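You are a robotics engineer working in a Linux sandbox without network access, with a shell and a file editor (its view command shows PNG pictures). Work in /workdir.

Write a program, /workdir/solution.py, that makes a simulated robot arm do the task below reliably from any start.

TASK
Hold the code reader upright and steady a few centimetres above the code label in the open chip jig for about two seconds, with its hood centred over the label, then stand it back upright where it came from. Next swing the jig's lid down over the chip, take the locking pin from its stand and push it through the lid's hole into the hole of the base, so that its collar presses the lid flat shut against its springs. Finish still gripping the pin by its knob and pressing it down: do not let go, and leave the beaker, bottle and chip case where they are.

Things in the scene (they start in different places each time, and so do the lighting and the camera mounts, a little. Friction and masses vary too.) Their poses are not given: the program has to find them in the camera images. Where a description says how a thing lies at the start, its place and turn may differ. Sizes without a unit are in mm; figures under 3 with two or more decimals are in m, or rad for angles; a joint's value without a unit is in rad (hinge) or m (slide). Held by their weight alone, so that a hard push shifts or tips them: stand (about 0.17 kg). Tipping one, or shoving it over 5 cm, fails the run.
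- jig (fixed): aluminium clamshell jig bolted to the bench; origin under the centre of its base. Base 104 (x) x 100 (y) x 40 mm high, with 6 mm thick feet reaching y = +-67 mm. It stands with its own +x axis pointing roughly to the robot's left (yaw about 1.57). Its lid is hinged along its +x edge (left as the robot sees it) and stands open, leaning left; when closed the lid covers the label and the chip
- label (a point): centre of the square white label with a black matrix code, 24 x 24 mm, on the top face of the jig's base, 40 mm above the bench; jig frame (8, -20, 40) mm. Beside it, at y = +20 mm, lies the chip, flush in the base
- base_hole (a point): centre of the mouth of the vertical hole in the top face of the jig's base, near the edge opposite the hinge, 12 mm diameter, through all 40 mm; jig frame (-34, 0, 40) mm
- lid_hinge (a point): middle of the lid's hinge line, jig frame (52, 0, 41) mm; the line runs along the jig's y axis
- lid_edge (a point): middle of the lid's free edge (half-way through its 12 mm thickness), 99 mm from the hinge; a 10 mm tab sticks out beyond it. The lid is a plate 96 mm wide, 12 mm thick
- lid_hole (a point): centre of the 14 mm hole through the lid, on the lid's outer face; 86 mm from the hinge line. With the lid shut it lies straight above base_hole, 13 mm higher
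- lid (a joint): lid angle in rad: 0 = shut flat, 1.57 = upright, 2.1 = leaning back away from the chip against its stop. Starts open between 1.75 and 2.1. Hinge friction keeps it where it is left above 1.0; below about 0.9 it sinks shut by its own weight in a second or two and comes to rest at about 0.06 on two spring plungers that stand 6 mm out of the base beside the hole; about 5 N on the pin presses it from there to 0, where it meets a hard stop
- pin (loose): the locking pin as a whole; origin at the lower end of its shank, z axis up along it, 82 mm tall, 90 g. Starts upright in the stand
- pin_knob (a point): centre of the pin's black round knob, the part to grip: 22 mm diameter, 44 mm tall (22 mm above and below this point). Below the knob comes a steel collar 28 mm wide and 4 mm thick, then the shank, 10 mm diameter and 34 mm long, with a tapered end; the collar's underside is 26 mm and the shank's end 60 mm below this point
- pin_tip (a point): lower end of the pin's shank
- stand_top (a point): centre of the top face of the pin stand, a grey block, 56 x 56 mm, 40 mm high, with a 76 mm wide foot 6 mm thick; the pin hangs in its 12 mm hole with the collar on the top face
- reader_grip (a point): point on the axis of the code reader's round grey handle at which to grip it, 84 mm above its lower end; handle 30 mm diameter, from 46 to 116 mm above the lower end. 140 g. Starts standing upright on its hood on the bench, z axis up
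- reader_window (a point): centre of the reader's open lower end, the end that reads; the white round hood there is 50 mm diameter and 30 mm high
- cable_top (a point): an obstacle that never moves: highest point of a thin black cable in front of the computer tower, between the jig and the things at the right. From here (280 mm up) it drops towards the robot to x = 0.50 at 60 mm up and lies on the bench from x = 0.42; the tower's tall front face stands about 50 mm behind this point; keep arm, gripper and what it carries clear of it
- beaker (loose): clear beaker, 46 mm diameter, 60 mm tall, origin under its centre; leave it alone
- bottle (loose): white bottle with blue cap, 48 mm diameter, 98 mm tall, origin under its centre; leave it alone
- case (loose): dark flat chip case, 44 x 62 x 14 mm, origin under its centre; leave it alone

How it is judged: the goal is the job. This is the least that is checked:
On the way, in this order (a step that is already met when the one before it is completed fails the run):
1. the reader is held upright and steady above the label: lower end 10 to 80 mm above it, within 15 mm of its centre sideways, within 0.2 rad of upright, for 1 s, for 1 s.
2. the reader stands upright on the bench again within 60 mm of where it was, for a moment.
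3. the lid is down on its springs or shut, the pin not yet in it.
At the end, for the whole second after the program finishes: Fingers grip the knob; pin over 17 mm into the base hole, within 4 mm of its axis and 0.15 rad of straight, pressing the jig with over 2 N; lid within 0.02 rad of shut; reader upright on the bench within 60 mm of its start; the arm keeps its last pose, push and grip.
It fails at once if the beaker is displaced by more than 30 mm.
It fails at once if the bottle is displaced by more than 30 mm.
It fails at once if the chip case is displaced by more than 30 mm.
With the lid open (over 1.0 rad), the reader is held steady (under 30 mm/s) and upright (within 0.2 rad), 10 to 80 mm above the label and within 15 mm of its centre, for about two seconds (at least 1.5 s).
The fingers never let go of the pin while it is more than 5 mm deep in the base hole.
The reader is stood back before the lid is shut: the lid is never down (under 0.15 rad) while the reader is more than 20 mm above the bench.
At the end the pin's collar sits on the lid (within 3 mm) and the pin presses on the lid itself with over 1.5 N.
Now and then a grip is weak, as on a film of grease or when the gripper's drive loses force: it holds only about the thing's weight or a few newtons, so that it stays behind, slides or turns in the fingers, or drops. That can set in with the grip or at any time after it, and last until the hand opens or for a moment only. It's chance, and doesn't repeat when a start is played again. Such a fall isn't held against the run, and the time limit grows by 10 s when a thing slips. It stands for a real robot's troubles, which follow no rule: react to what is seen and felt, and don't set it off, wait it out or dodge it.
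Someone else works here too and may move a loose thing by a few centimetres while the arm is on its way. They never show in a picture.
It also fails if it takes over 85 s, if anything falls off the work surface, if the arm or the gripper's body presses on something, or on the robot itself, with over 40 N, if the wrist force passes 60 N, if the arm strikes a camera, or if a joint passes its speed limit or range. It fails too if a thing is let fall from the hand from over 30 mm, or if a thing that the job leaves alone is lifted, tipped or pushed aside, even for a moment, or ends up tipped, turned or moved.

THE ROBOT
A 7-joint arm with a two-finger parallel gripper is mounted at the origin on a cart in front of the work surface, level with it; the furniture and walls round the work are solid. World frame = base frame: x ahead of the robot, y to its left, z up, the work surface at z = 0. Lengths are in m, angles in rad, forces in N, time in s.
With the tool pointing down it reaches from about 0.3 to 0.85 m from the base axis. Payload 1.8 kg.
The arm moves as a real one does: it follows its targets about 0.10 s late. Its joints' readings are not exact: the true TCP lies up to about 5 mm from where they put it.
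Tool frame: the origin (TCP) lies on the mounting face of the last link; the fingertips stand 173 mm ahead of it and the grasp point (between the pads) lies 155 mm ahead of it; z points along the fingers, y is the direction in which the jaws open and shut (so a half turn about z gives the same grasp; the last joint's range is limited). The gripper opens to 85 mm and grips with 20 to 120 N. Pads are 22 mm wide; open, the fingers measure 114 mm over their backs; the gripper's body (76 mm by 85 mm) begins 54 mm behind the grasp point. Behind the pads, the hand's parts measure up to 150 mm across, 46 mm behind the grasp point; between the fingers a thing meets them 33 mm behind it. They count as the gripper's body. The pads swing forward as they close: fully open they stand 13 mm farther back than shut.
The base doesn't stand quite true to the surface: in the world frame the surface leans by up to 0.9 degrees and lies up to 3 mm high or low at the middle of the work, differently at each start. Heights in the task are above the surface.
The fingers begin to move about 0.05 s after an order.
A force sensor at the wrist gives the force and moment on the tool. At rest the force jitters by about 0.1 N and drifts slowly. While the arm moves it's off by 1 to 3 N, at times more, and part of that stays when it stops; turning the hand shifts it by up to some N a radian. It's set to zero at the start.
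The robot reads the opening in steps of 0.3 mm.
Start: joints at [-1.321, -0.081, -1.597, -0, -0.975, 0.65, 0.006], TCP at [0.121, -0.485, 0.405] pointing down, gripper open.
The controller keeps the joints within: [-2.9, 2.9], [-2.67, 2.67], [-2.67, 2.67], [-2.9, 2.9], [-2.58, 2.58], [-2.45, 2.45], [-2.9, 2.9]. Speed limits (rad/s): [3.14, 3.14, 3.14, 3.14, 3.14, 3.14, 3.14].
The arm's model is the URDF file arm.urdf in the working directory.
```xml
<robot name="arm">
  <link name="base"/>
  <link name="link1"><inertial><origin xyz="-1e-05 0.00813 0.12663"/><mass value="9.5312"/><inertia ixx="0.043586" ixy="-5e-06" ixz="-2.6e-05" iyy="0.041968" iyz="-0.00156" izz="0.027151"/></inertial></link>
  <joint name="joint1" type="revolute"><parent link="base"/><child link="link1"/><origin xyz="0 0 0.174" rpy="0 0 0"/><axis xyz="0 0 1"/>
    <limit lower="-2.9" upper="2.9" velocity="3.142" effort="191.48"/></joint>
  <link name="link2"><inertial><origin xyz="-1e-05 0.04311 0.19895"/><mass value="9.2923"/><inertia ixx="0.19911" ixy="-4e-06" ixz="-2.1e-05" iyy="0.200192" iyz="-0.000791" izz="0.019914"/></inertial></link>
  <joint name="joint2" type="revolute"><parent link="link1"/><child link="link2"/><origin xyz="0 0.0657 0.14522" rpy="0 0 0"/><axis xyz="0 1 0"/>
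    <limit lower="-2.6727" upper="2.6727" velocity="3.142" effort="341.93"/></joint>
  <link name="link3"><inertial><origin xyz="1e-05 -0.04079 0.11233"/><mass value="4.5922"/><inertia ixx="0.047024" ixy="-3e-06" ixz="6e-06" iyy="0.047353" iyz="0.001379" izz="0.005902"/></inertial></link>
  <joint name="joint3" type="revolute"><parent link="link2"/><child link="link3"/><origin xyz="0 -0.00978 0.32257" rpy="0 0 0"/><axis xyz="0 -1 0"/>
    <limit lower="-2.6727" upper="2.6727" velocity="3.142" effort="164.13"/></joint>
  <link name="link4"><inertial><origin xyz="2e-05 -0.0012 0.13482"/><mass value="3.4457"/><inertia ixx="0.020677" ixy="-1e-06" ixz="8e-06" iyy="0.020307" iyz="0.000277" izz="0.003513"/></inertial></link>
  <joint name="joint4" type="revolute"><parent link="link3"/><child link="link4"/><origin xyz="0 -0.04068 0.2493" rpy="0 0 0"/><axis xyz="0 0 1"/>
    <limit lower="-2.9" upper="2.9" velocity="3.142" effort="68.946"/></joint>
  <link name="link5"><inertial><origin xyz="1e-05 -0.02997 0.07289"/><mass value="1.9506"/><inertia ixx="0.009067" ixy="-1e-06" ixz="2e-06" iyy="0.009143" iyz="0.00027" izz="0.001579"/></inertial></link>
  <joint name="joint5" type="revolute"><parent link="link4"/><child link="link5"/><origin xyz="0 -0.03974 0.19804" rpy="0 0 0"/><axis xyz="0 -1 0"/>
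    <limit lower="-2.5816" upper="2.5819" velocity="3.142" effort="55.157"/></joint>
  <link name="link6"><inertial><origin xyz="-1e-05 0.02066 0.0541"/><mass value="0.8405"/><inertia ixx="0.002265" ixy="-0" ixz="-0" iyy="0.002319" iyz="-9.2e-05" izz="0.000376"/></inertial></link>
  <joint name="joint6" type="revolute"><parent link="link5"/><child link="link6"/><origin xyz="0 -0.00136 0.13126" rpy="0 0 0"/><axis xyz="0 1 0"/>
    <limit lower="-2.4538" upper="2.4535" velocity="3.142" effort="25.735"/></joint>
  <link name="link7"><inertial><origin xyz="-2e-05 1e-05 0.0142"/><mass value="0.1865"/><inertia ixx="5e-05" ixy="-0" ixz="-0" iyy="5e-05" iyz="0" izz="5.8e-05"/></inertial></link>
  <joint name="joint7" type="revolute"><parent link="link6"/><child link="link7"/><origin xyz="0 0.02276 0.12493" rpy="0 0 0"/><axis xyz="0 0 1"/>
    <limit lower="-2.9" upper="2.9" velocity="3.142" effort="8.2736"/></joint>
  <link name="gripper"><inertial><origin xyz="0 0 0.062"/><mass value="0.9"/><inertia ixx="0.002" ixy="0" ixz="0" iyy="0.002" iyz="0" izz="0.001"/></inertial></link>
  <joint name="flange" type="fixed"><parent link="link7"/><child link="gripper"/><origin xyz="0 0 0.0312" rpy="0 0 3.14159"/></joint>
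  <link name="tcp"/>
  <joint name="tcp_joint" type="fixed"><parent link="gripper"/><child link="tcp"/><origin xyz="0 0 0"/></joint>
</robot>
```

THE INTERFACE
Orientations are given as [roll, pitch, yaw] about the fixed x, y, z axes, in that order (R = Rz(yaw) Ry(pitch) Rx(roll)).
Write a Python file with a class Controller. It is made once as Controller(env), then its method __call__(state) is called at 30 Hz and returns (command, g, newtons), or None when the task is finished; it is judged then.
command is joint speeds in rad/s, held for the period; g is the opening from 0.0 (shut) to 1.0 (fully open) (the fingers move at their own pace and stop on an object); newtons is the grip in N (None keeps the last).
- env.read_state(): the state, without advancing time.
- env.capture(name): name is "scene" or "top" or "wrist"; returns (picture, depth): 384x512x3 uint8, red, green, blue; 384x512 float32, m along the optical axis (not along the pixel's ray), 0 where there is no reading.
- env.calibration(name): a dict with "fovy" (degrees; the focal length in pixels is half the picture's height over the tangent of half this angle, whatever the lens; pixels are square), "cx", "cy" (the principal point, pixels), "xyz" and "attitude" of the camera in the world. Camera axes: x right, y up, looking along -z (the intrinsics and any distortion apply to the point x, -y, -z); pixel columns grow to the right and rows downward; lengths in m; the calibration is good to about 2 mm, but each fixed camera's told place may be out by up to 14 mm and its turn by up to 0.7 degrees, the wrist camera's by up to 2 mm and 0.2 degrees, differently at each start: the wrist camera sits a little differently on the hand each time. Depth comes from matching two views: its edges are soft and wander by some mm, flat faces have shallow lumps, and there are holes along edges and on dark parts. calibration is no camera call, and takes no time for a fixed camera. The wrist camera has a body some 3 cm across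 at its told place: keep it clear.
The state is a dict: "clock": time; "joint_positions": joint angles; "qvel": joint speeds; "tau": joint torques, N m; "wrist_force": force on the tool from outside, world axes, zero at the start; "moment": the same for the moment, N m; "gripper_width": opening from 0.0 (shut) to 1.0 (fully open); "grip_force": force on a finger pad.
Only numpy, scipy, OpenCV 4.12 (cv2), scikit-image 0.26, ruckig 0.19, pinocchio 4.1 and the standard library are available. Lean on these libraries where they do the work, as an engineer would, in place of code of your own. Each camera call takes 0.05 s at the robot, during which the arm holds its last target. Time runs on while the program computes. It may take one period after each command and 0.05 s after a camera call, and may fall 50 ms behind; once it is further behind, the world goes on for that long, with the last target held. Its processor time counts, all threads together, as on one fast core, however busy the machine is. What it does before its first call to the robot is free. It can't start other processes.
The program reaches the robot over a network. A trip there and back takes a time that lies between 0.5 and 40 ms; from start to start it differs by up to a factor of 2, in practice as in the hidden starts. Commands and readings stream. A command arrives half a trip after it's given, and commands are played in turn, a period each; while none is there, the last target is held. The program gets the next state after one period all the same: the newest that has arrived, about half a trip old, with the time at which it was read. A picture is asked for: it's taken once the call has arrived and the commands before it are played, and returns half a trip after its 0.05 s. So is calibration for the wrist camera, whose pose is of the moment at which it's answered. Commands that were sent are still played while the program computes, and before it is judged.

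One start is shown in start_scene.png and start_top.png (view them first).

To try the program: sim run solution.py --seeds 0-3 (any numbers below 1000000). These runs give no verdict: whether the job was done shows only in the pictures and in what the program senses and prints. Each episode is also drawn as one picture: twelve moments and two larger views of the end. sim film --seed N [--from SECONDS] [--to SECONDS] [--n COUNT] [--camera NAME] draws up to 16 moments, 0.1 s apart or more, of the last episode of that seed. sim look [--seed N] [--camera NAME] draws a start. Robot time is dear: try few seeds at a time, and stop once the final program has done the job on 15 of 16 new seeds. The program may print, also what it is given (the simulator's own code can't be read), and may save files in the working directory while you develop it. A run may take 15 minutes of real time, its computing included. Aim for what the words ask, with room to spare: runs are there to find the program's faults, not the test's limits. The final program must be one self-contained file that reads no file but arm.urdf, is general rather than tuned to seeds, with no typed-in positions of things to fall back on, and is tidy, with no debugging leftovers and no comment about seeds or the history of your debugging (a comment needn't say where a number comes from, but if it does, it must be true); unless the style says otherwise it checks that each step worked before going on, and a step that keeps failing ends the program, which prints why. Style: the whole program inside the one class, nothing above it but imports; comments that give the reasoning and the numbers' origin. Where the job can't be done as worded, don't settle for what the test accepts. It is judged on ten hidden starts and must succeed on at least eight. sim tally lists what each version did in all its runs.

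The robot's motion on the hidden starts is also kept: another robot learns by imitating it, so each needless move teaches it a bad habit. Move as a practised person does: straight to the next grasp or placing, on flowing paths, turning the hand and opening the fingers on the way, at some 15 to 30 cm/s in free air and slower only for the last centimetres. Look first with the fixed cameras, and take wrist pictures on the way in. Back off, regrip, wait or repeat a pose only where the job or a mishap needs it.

```bash
cd /workdir; ls -la; sim --help; cat arm.urdf | head -5; nproc; python3 -c "import matplotlib; print(matplotlib.__version__)"
```

View /workdir/start_scene.png

View /workdir/start_top.png

```text
total 568
drwxr-xr-x  3 agent agent   4096 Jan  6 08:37 .
drwxr-xr-x 23 root  root    4096 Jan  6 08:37 ..
-rw-r--r--  1 agent agent   3490 Jan  1  1970 arm.urdf
drwxr-xr-x  2 agent agent   4096 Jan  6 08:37 pics
-rw-r--r--  1 agent agent 270626 Jan  1  1970 start_scene.png
-rw-r--r--  1 agent agent 290738 Jan  1  1970 start_top.png
usage: sim [-h] {run,look,film,tally} ...

positional arguments:
  {run,look,film,tally}

options:
  -h, --help            show this help message and exit
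<robot name="arm">
  <link name="base"/>
  <link name="link1"><inertial><origin xyz="-1e-05 0.00813 0.12663"/><mass value="9.5312"/><inertia ixx="0.043586" ixy="-5e-06" ixz="-2.6e-05" iyy="0.041968" iyz="-0.00156" izz="0.027151"/></inertial></link>
  <joint name="joint1" type="revolute"><parent link="base"/><child link="link1"/><origin xyz="0 0 0.174" rpy="0 0 0"/><axis xyz="0 0 1"/>
    <limit lower="-2.9" upper="2.9" velocity="3.142" effort="191.48"/></joint>
4
Traceback (most recent call last):
  File "<string>", line 1, in <module>
    import matplotlib; print(matplotlib.__version__)
    ^^^^^^^^^^^^^^^^^
ModuleNotFoundError: No module named 'matplotlib'
```

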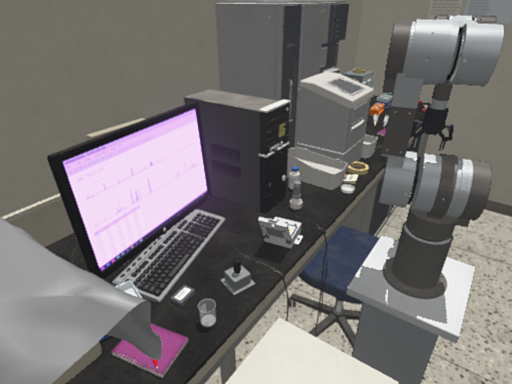

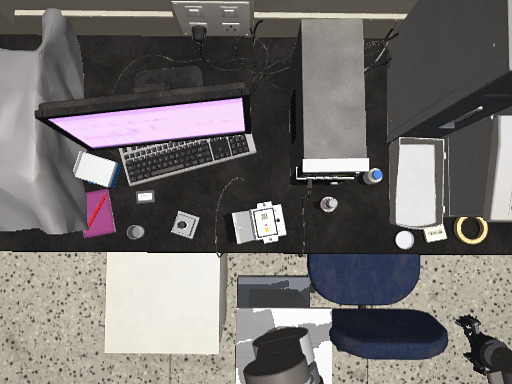

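```bash
cd /workdir; for c in run look film tally; do sim $c --help; done; ls pics; python3 -V; pip list 2>/dev/null
```

```text
usage: sim run [-h] [--seeds SEEDS] [--film] program

positional arguments:
  program

options:
  -h, --help     show this help message and exit
  --seeds SEEDS
  --film
usage: sim look [-h] [--seed SEED] [--camera CAMERA]

options:
  -h, --help       show this help message and exit
  --seed SEED
  --camera CAMERA
usage: sim film [-h] [--seed SEED] [--from START] [--to STOP] [--n N]
                [--camera CAMERA]

options:
  -h, --help       show this help message and exit
  --seed SEED
  --from START
  --to STOP
  --n N
  --camera CAMERA
usage: sim tally [-h] [program]

positional arguments:
  program

options:
  -h, --help  show this help message and exit
Python 3.13.15
```

```bash
cd /workdir; mkdir -p data dev; cat > dev/cap.py <<'E'
import numpy as np, pickle, time
class Controller:
    def __init__(s, env):
        d={}
        for n in ['top','scene','wrist']:
            d[n]=(env.capture(n), env.calibration(n))
        d['top2']=(env.capture('top'), env.calibration('top'))
        d['state']=env.read_state()
        print(d['state']); print({n:d[n][1] for n in ['top','scene','wrist']})
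        import os
        k=len([f for f in os.listdir('/workdir/data') if f.startswith('cap')])
        pickle.dump(d,open(f'/workdir/data/cap{k}.pkl','wb'))
    def __call__(s,st): return None
E
time sim run dev/cap.py --seeds 0-5; ls data pics
```

```text
seed 0: ran (1.52 s)
  peaks (forces smoothed over 0.04 s; joint_speed as a share of its limit): {'wrist_N': 0.12, 'joint_speed': 0.0}
  printed:
    {'clock': 0.225, 'joint_positions': array([-1.32075027e+00, -7.56628380e-02, -1.59715449e+00,  1.35978720e-03,
           -9.77418086e-01,  6.50516363e-01,  6.18689248e-03]), 'qvel': array([ 1.14222465e-03,  3.95366871e-04, -5.16156659e-05, -8.69110429e-04,
            8.38634127e-04,  1.14647170e-03,  2.94035845e-04]), 'tau': array([-1.45915188e-01, -3.36470856e+01,  4.70030520e+01, -1.74102731e+00,
            2.30202635e+00, -2.12675661e-02, -2.40789827e-02]), 'wrist_force': array([ 0.21350624,  0.11398831, -0.12335854]), 'moment': array([0.00044562, 0.00176115, 0.00522958]), 'grip_force': 0.0, 'gripper_width': 1.0008196721311475}
    {'top': {'fovy': 46.72287751609858, 'cx': 254.54962710293043, 'cy': 196.69886577780005, 'xyz': array([0.44677448, 0.11682617, 1.49549887]), 'attitude': array([ 0.04830655,  0.00750869, -1.5737957 ])}, 'scene': {'fovy': 57.9199712116689, 'cx': 258.1084241698417, 'cy': 192.1568481531574, 'xyz': array([-0.07295566,  0.91222755,  0.74006489]), 'attitude': array([ 1.04732798,  0.02645709, -2.57400536])}, 'wrist': {'fovy': 49.41020326759149, 'cx': 251.46417222376576, 'cy': 184.6518894202023, 'xyz': array([ 0.1184236 , -0.55676456,  0.3690312 ]), 'attitude': array([-2.82085625e-01,  1.56815483e-03, -2.89729560e+00])}}
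seed 1: ran (1.52 s)
  peaks (forces smoothed over 0.04 s; joint_speed as a share of its limit): {'wrist_N': 0.1, 'joint_speed': 0.0}
  printed:
    {'clock': 0.225, 'joint_positions': array([-1.32088841e+00, -7.56056063e-02, -1.59715120e+00,  1.32028935e-03,
           -9.77452774e-01,  6.50536338e-01,  6.21208609e-03]), 'qvel': array([-1.26592936e-03,  1.38225370e-03,  6.59414248e-05, -1.12376239e-03,
            2.81682888e-04, -4.24433136e-04, -2.14920353e-04]), 'tau': array([ 3.89851512e-01, -3.39656246e+01,  4.69760542e+01, -1.65996102e+00,
            2.24046428e+00,  1.71947148e-02, -8.43199113e-03]), 'wrist_force': array([ 0.10105996, -0.05506414, -0.1303319 ]), 'moment': array([ 7.75000680e-05, -2.54777287e-03, -3.92503013e-03]), 'grip_force': 0.0, 'gripper_width': 1.0008196721311475}
    {'top': {'fovy': 46.72287751609858, 'cx': 254.54962710293043, 'cy': 196.69886577780005, 'xyz': array([0.45467465, 0.12285823, 1.48237467]), 'attitude': array([ 0.0123349 , -0.00188314, -1.58980609])}, 'scene': {'fovy': 57.9199712116689, 'cx': 258.1084241698417, 'cy': 192.1568481531574, 'xyz': array([-0.04446924,  0.93969696,  0.73149486]), 'attitude': array([ 1.04831446, -0.00343505, -2.52802363])}, 'wrist': {'fovy': 49.41020326759149, 'cx': 251.46417222376576, 'cy': 184.6518894202023, 'xyz': array([ 0.11832828, -0.55678556,  0.36900128]), 'attitude': array([-2.82129129e-01,  1.50697526e-03, -2.89744255e+00])}}
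seed 2: ran (1.52 s)
  peaks (forces smoothed over 0.04 s; joint_speed as a share of its limit): {'wrist_N': 0.79, 'joint_speed': 0.01}
  printed:
    {'clock': 0.225, 'joint_positions': array([-1.32074293e+00, -7.53607664e-02, -1.60974120e+00,  1.46931651e-03,
           -9.77594818e-01,  6.50624441e-01,  6.19813345e-03]), 'qvel': array([-2.21644702e-03,  7.90236397e-03, -1.11945840e-02,  7.17254019e-04,
           -4.35761425e-03,  1.85073123e-03, -8.87926623e-05]), 'tau': array([-2.51005724e-01, -3.33220251e+01,  3.69281007e+01, -1.75248665e+00,
            2.19826371e+00,  3.34924643e-02,  1.33016702e-02]), 'wrist_force': array([-0.13588556,  0.6417442 , -0.42387043]), 'moment': array([ 0.02375956, -0.0070614 ,  0.00713737]), 'grip_force': 0.0, 'gripper_width': 1.0008196721311475}
    {'top': {'fovy': 46.72287751609858, 'cx': 254.54962710293043, 'cy': 196.69886577780005, 'xyz': array([0.42554362, 0.09447881, 1.51881653]), 'attitude': array([ 0.05251472,  0.01691768, -1.60146725])}, 'scene': {'fovy': 57.9199712116689, 'cx': 258.1084241698417, 'cy': 192.1568481531574, 'xyz': array([-0.08231727,  0.91688199,  0.73749144]), 'attitude': array([ 1.04097296,  0.00927903, -2.53938531])}, 'wrist': {'fovy': 49.41020326759149, 'cx': 251.46417222376576, 'cy': 184.6518894202023, 'xyz': array([ 0.11770147, -0.5537863 ,  0.36255985]), 'attitude': array([-2.92657561e-01,  1.45600490e-03, -2.89723306e+00])}}
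seed 3: ran (1.52 s)
  peaks (forces smoothed over 0.04 s; joint_speed as a share of its limit): {'wrist_N': 0.81, 'joint_speed': 0.01}
  printed:
    {'clock': 0.225, 'joint_positions': array([-1.32068712e+00, -7.52973605e-02, -1.60971978e+00,  1.48044757e-03,
           -9.77559725e-01,  6.50509682e-01,  6.18189720e-03]), 'qvel': array([-0.00216348,  0.00848968, -0.01081532,  0.0001693 , -0.00213424,
            0.00138087, -0.00069901]), 'tau': array([-4.80777718e-01, -3.37521838e+01,  3.69259083e+01, -1.78570662e+00,
            2.13367486e+00,  3.26636125e-02, -1.25315506e-02]), 'wrist_force': array([-0.03957919,  0.06927354, -1.13158323]), 'moment': array([0.0236377 , 0.00209105, 0.00094514]), 'grip_force': 0.0, 'gripper_width': 1.0008196721311475}
    {'top': {'fovy': 46.72287751609858, 'cx': 254.54962710293043, 'cy': 196.69886577780005, 'xyz': array([0.42136731, 0.10383557, 1.50957931]), 'attitude': array([ 0.04728364,  0.00288869, -1.58299643])}, 'scene': {'fovy': 57.9199712116689, 'cx': 258.1084241698417, 'cy': 192.1568481531574, 'xyz': array([-0.07911982,  0.93484518,  0.72873275]), 'attitude': array([ 1.06728496, -0.0057245 , -2.523108  ])}, 'wrist': {'fovy': 49.41020326759149, 'cx': 251.46417222376576, 'cy': 184.6518894202023, 'xyz': array([ 0.11775634, -0.55380897,  0.36253635]), 'attitude': array([-2.92601802e-01,  1.50268165e-03, -2.89716327e+00])}}
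seed 4: ran (1.52 s)
  peaks (forces smoothed over 0.04 s; joint_speed as a share of its limit): {'wrist_N': 0.79, 'joint_speed': 0.01}
  printed:
    {'clock': 0.2167, 'joint_positions': array([-1.32089375e+00, -7.53899719e-02, -1.60965974e+00,  1.38097715e-03,
           -9.77490426e-01,  6.50496185e-01,  6.21177912e-03]), 'qvel': array([-8.76734889e-04,  1.19109722e-02, -1.64709173e-02,  5.55722727e-05,
           -5.37408191e-03,  2.84971014e-03,  2.86117909e-04]), 'tau': array([ 3.29361931e-01, -3.37912729e+01,  3.69093430e+01, -1.67182434e+00,
            2.10847520e+00,  2.27087896e-02,  3.65745060e-03]), 'wrist_force': array([-0.25327489,  0.22930793, -0.02077822]), 'moment': array([ 0.02063531, -0.00980103,  0.00259691]), 'grip_force': 0.0, 'gripper_width': 1.0008196721311475}
    {'top': {'fovy': 46.72287751609858, 'cx': 254.54962710293043, 'cy': 196.69886577780005, 'xyz': array([0.45310294, 0.12259235, 1.47837998]), 'attitude': array([ 0.04243041, -0.00860676, -1.60893059])}, 'scene': {'fovy': 57.9199712116689, 'cx': 258.1084241698417, 'cy': 192.1568481531574, 'xyz': array([-0.05590272,  0.94839683,  0.76001113]), 'attitude': array([ 1.04239071, -0.01940888, -2.53887428])}, 'wrist': {'fovy': 49.41020326759149, 'cx': 251.46417222376576, 'cy': 184.6518894202023, 'xyz': array([ 0.1176008 , -0.55384663,  0.36253851]), 'attitude': array([-2.92599521e-01,  1.39433877e-03, -2.89739315e+00])}}
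seed 5: ran (1.52 s)
  peaks (forces smoothed over 0.04 s; joint_speed as a share of its limit): {'wrist_N': 0.13, 'joint_speed': 0.0}
  printed:
    {'clock': 0.2167, 'joint_positions': array([-1.32066447e+00, -7.56740667e-02, -1.59714775e+00,  1.40380396e-03,
           -9.77512548e-01,  6.50594125e-01,  6.17869641e-03]), 'qvel': array([-1.21972244e-03,  9.25045267e-05,  2.30601549e-04, -1.32519382e-03,
            4.34271089e-04,  1.29175746e-03,  3.32494863e-04]), 'tau': array([-2.06771503e-01, -3.34095304e+01,  4.69989955e+01, -1.73204456e+00,
            2.30326392e+00, -5.06718503e-02, -3.52176752e-02]), 'wrist_force': array([ 0.11500319, -0.26858849, -0.06892403]), 'moment': array([ 0.00459828, -0.00252306, -0.00221144]), 'grip_force': 0.0, 'gripper_width': 1.0008196721311475}
    {'top': {'fovy': 46.72287751609858, 'cx': 254.54962710293043, 'cy': 196.69886577780005, 'xyz': array([0.41745028, 0.09799739, 1.50645257]), 'attitude': array([ 0.0582279 ,  0.01017821, -1.59607012])}, 'scene': {'fovy': 57.9199712116689, 'cx': 258.1084241698417, 'cy': 192.1568481531574, 'xyz': array([-0.06222549,  0.94164266,  0.73851527]), 'attitude': array([ 1.0779233 ,  0.01396147, -2.52632892])}, 'wrist': {'fovy': 49.41020326759149, 'cx': 251.46417222376576, 'cy': 184.6518894202023, 'xyz': array([ 0.11843413, -0.55672717,  0.36903612]), 'attitude': array([-2.82169939e-01,  1.57188258e-03, -2.89727282e+00])}}
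6 run
data:
cap0.pkl
cap1.pkl
cap2.pkl
cap3.pkl
cap4.pkl
cap5.pkl

pics:

real	0m11.132s
user	0m0.026s
sys	0m0.004s
```

```bash
cd /workdir; cat > dev/u.py <<'E'
import numpy as np, pickle, cv2
from scipy.spatial.transform import Rotation as Ro
def load(k): return pickle.load(open(f'/workdir/data/{k}.pkl','rb'))
def cloud(dep,c):
    f=192/np.tan(np.radians(c['fovy'])/2)
    v,u=np.mgrid[:384,:512]
    P=np.stack([(u-c['cx'])/f*dep,-(v-c['cy'])/f*dep,-dep],-1)
    return P@Ro.from_euler('xyz',c['attitude']).as_matrix().T+c['xyz']
def hm(z,lo,hi,valid):
    im=cv2.applyColorMap(np.clip((z-lo)/(hi-lo)*255,0,255).astype(np.uint8),cv2.COLORMAP_TURBO); im[~valid]=0; return im
E
cat > dev/v1.py <<'E'
from u import *
rows=[];rows2=[]
for k in range(6):
    d=load(f'cap{k}')
    (im,dep),c=d['top']; P=cloud(dep,c)
    s=np.s_[150:270,110:410]
    rows.append(cv2.resize(np.hstack([im[s][...,::-1],hm(P[...,2],-.02,.14,dep>0)[s]]),None,fx=3,fy=3,interpolation=cv2.INTER_NEAREST))
    (im,dep),c=d['scene']; P=cloud(dep,c)
    s=np.s_[150:340,160:360]
    rows2.append(cv2.resize(np.hstack([im[s][...,::-1],hm(P[...,2],-.02,.14,dep>0)[s]]),None,fx=2.2,fy=2.2,interpolation=cv2.INTER_CUBIC))
cv2.imwrite('/workdir/pics/a.png',np.vstack(rows[:3]));cv2.imwrite('/workdir/pics/b.png',np.vstack(rows[3:]))
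cv2.imwrite('/workdir/pics/c.png',np.hstack([np.vstack(rows2[:3]),np.vstack(rows2[3:])]))
cv2.imwrite('/workdir/pics/d.png',d['wrist'][0][0][...,::-1])
E
cd dev; python3 v1.py
```

View /workdir/pics/a.png

View /workdir/pics/b.png

View /workdir/pics/c.png

View /workdir/pics/d.png

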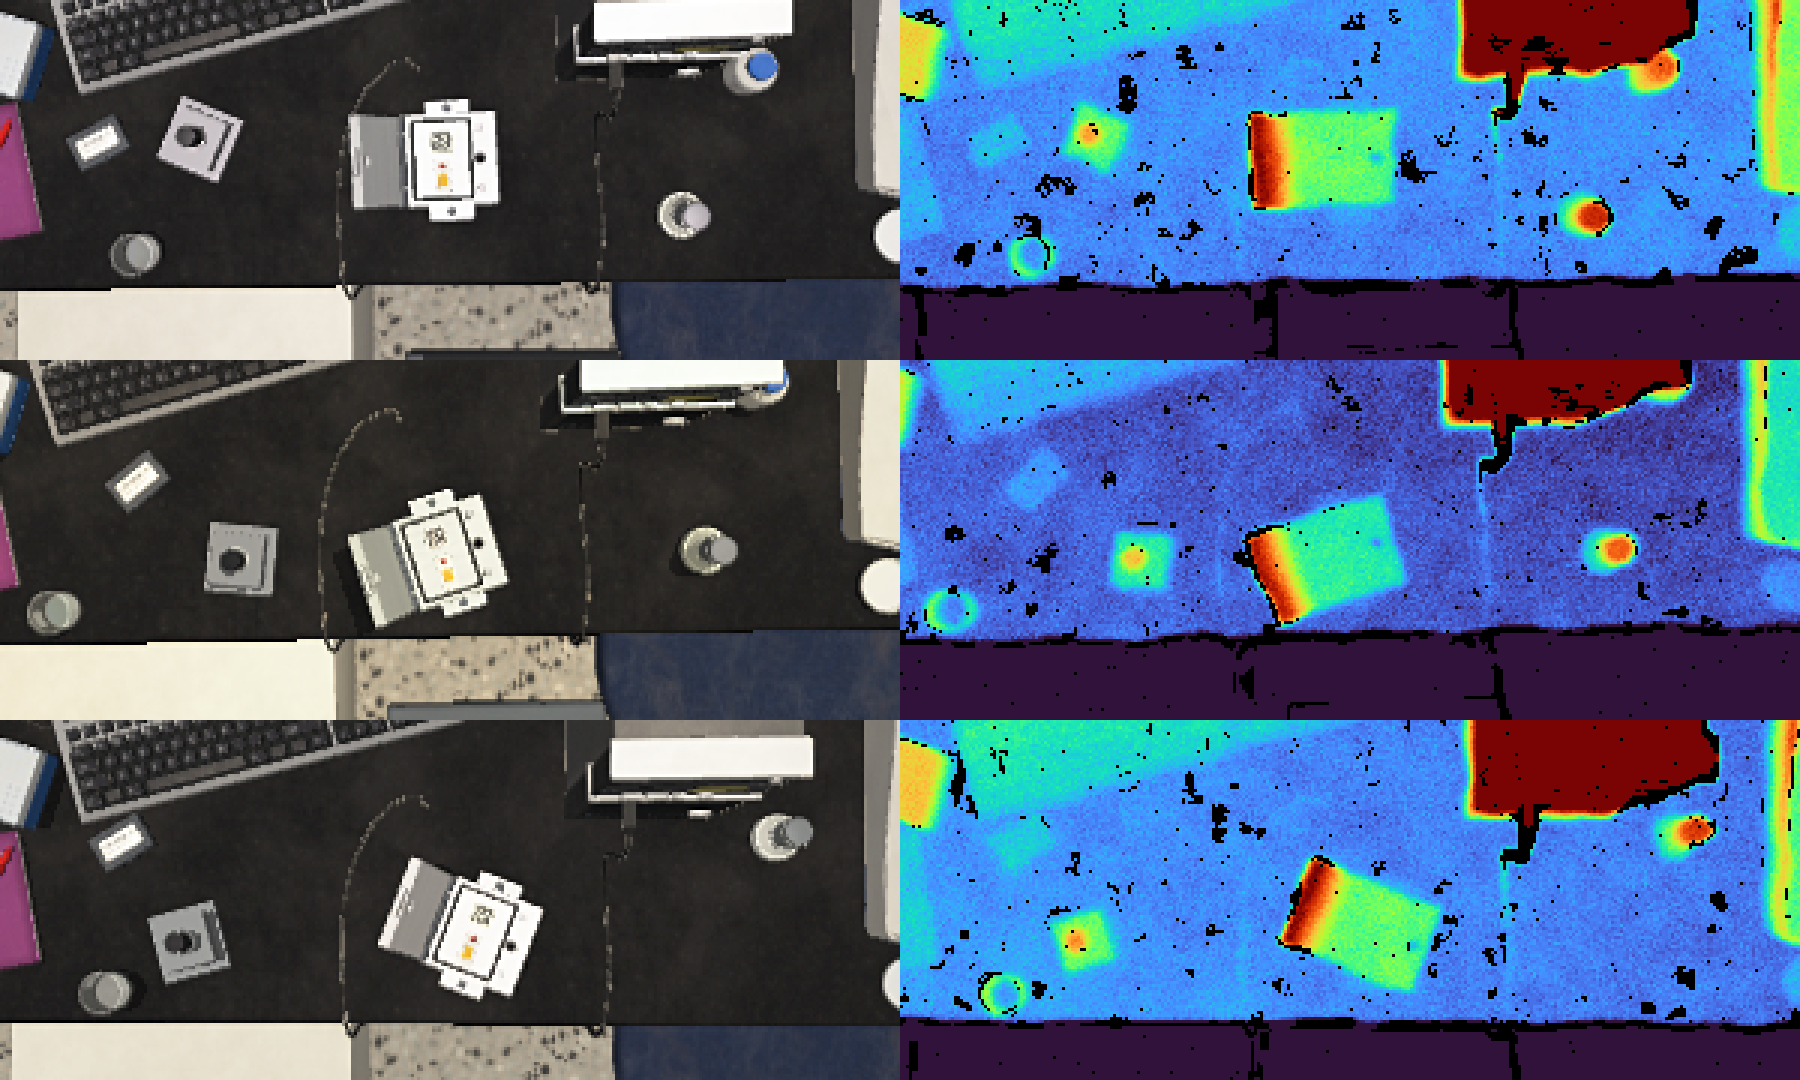

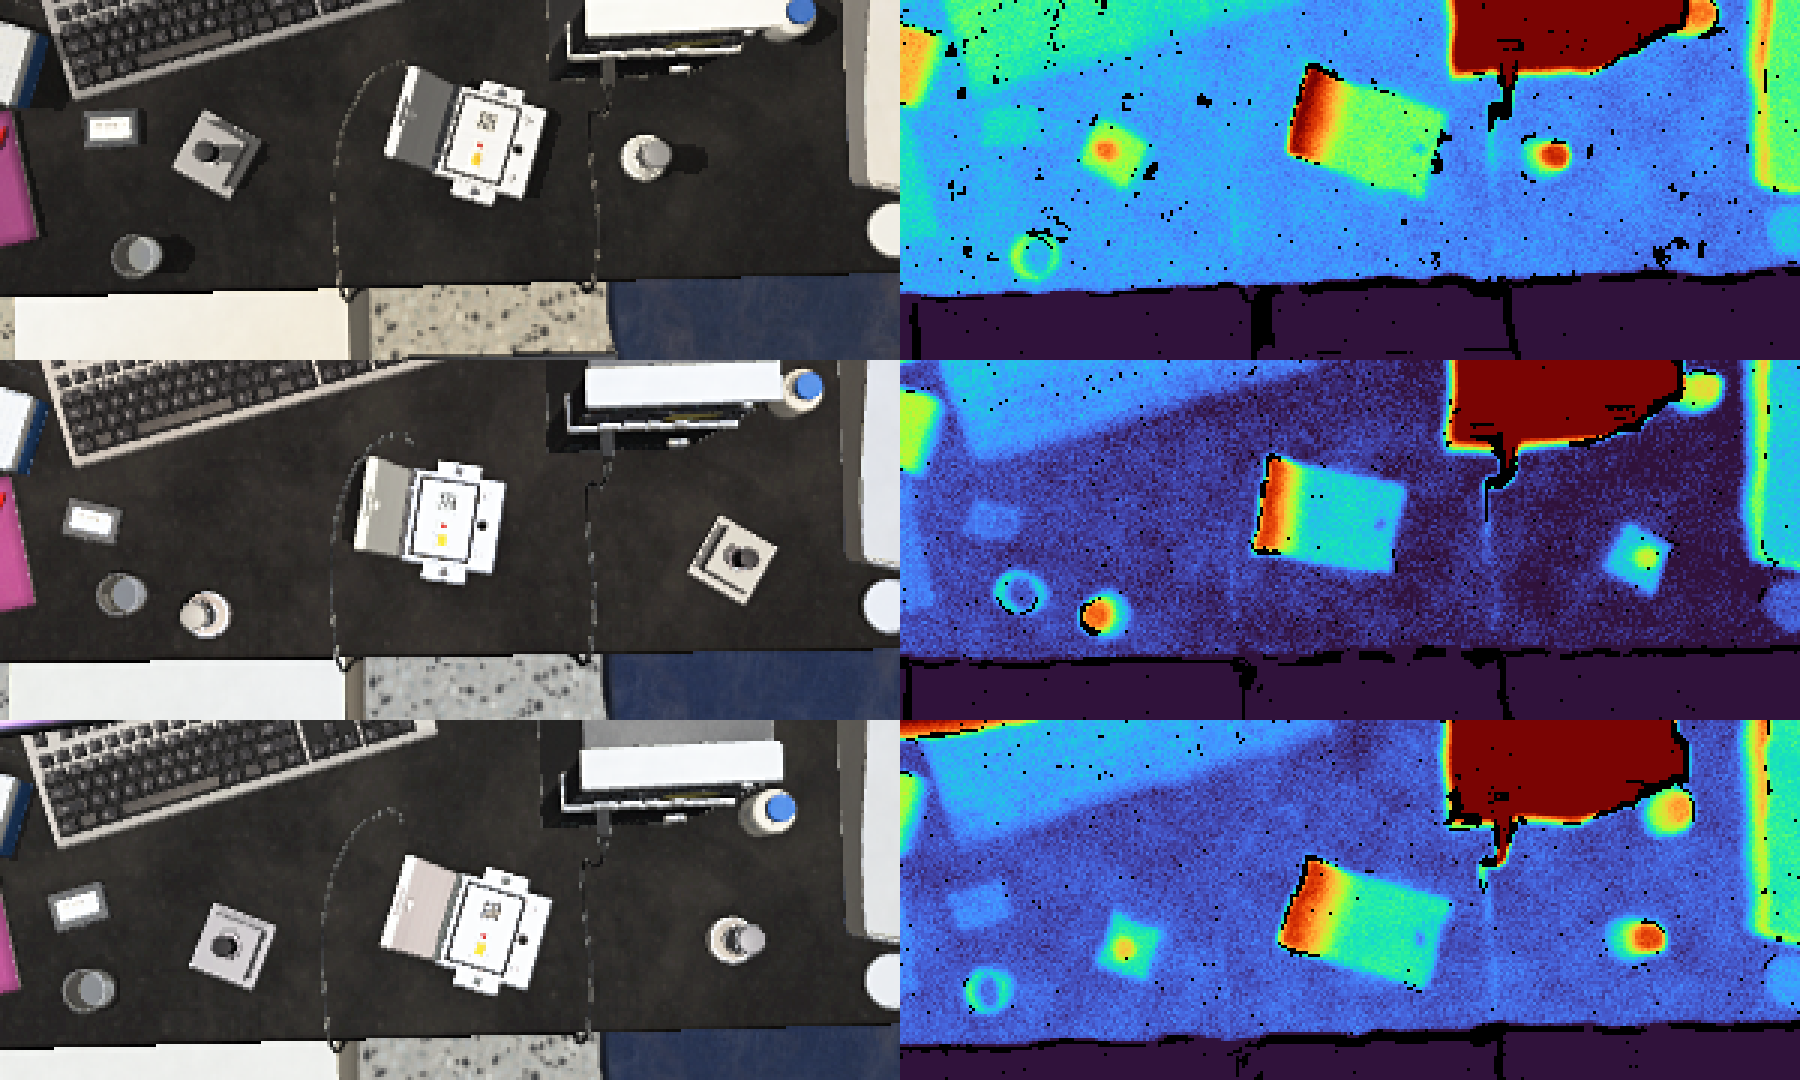

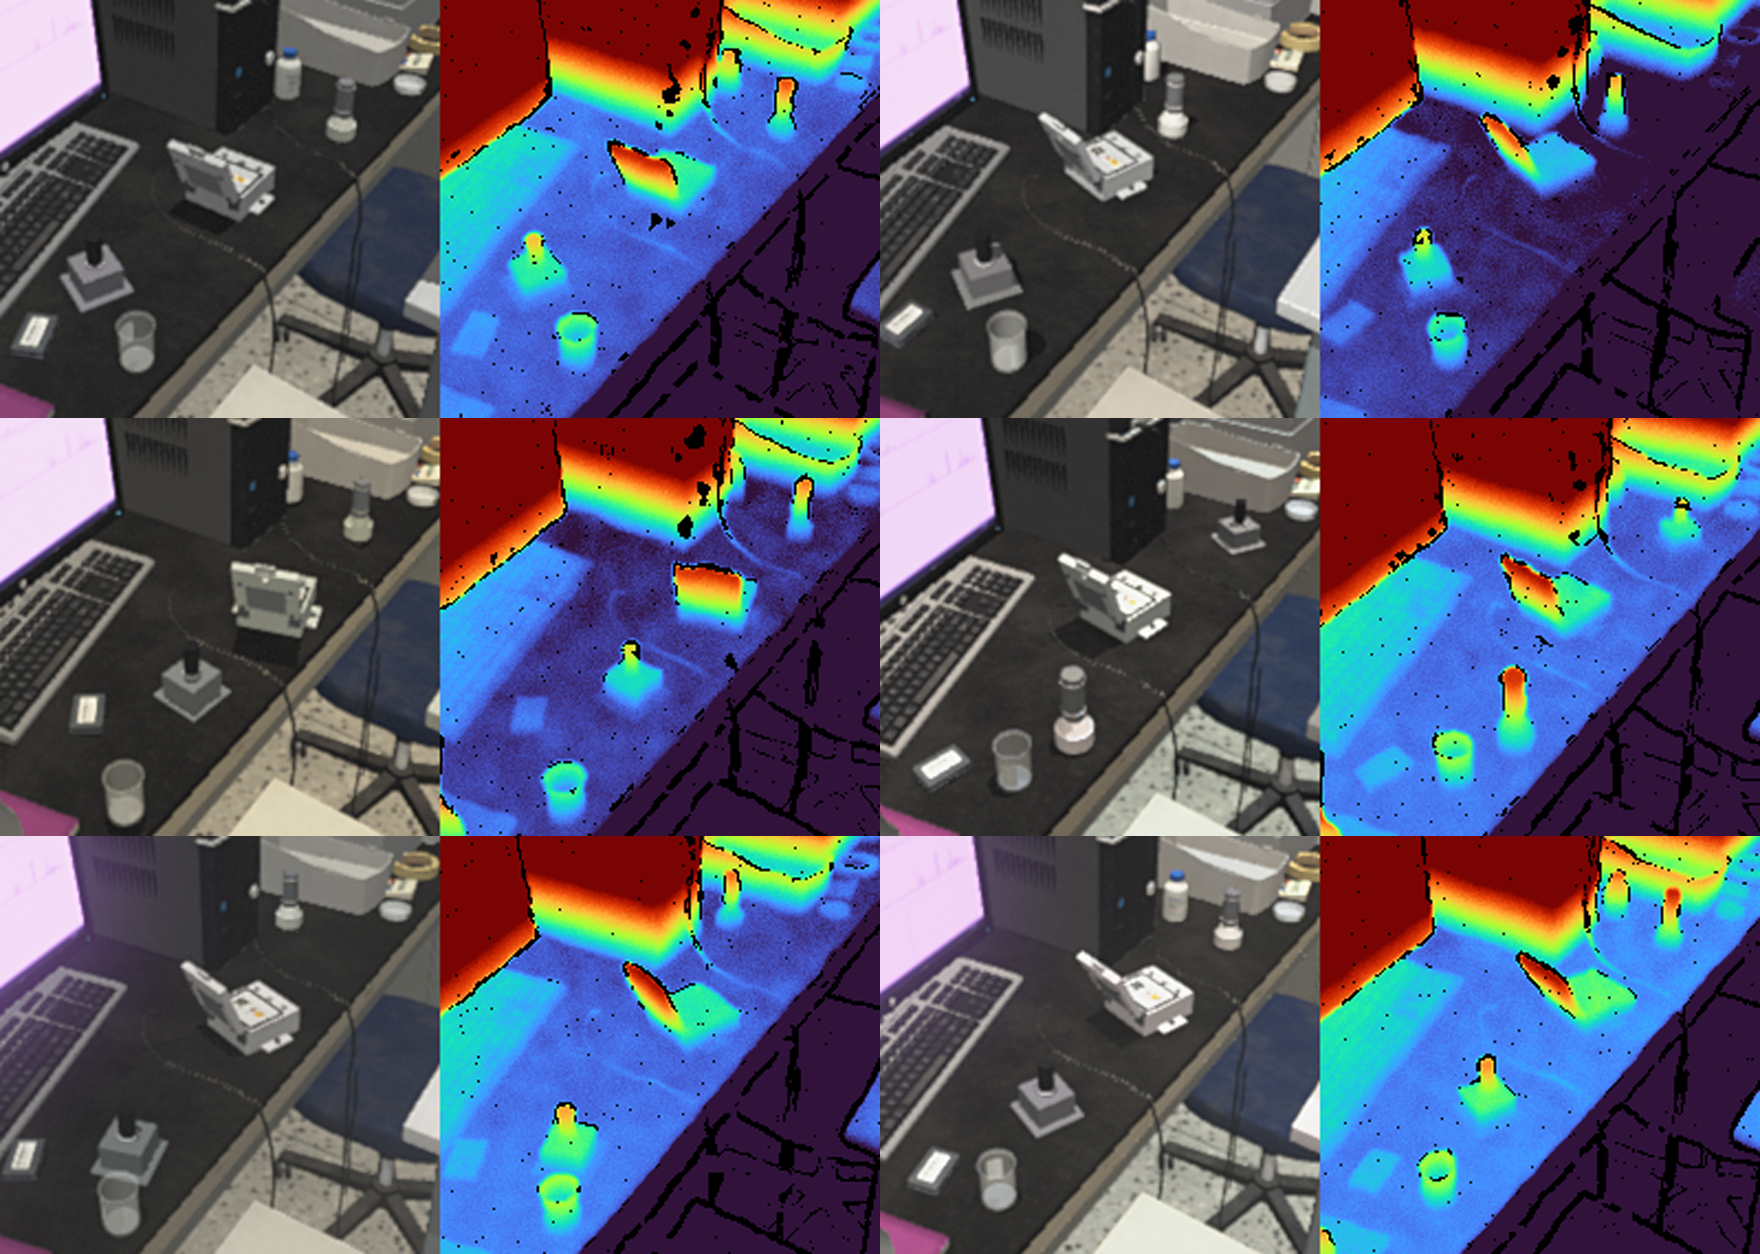

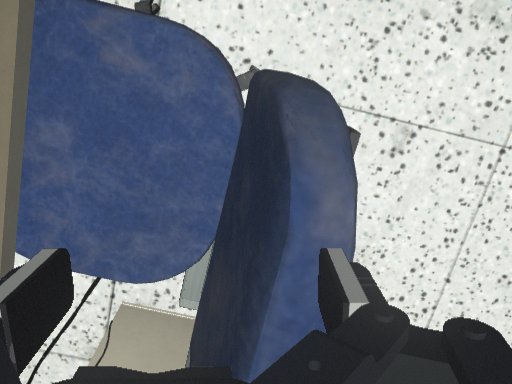

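```bash
cd /workdir/dev; cat > v2.py <<'E'
from u import *
import pinocchio as pin
np.set_printoptions(precision=4,suppress=True)
m=pin.buildModelFromUrdf('../arm.urdf');D=m.createData();fid=m.getFrameId('tcp')
for k in range(6):
    d=load(f'cap{k}')
    pin.framesForwardKinematics(m,D,d['state']['joint_positions']);T=D.oMf[fid]
    c=d['wrist'][1]
    C=T.inverse()*pin.SE3(Ro.from_euler('xyz',c['attitude']).as_matrix(),c['xyz'])
    print(C.translation,Ro.from_matrix(C.rotation).as_euler('xyz'), pin.computeGeneralizedGravity(m,D,d['state']['joint_positions']))
print(T,C)
for i in range(1,8): print(D.oMi[i].translation)
ims=[]
for k in (0,3):
  d=load(f'cap{k}')
  H=np.full((450,700),-1.)
  for n in('top','scene'):
    (im,dep),c=d[n];P=cloud(dep,c)[dep>0]
    i=((0.95-P[:,0])/.002).astype(int);j=((0.7-P[:,1])/.002).astype(int);ok=(i>=0)&(i<450)&(j>=0)&(j<700)
    np.maximum.at(H,(i[ok],j[ok]),P[ok,2])
  H=cv2.dilate(H,np.ones((2,2)))
  im=cv2.resize(hm(H,-.05,.5,H>-1),None,fx=2,fy=2,interpolation=0)
  for x in np.arange(.1,.95,.1): cv2.line(im,(0,int((.95-x)*1000)),(1400,int((.95-x)*1000)),(255,255,255));cv2.putText(im,f'{x:.1f}',(0,int((.95-x)*1000)),0,.5,(255,255,255))
  for y in np.arange(-.6,.7,.1): cv2.line(im,(int((.7-y)*1000),0),(int((.7-y)*1000),900),(255,255,255));cv2.putText(im,f'{y:.1f}',(int((.7-y)*1000),15),0,.5,(255,255,255))
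  ims.append(im[:700])
cv2.imwrite('../pics/a.png',np.vstack(ims))
(im,dep),c=d['wrist'];print(dep[dep>0].min())
cv2.imwrite('../pics/b.png',np.hstack([im,hm(dep,0.05,.3,dep>0)]))
E
python3 v2.py
```

View /workdir/pics/a.png

View /workdir/pics/b.png

```text
[0.0697 0.0199 0.0309] [ 2.8699 -0.0001  1.5703] [  0.     -33.0638  37.2654  -1.7287   2.2274   0.0548  -0.    ]
[0.0693 0.0199 0.0321] [ 2.8674 -0.0002  1.5704] [  0.     -33.1018  37.3206  -1.7287   2.302    0.0207  -0.    ]
[0.0693 0.0199 0.0321] [ 2.8673 -0.0003  1.5704] [  0.     -33.0991  37.3211  -1.7284   2.3025   0.0205  -0.    ]
[0.0697 0.0199 0.0309] [ 2.87   -0.0001  1.5703] [ -0.     -33.0599  37.2651  -1.7288   2.2272   0.0551  -0.    ]
[0.0693 0.02   0.0321] [ 2.8674 -0.0002  1.5705] [  0.     -33.0978  37.3204  -1.7282   2.3019   0.0209  -0.    ]
[0.0697 0.0199 0.031 ] [ 2.8697 -0.0001  1.5703] [  0.     -33.0597  37.2665  -1.7293   2.2288   0.0541  -0.    ]
  R =
   0.241312    -0.97044 -0.00377409
  -0.970227   -0.241339   0.0203614
 -0.0206704 -0.00125174   -0.999786
  p =  0.120222 -0.482077  0.395014
   R =
 0.000457153     0.963255     0.268589
           1 -0.000476126  5.50178e-06
 0.000133182     0.268589    -0.963255
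  p = 0.0696713 0.0199055 0.0310166

[0.    0.    0.174]
[0.0637 0.0162 0.3192]
[0.0482 0.0374 0.6409]
[ 0.0704 -0.2141  0.65  ]
[ 0.0808 -0.4157  0.6572]
[ 0.0988 -0.4909  0.5511]
[ 0.1203 -0.4827  0.4262]
0.07167308
```

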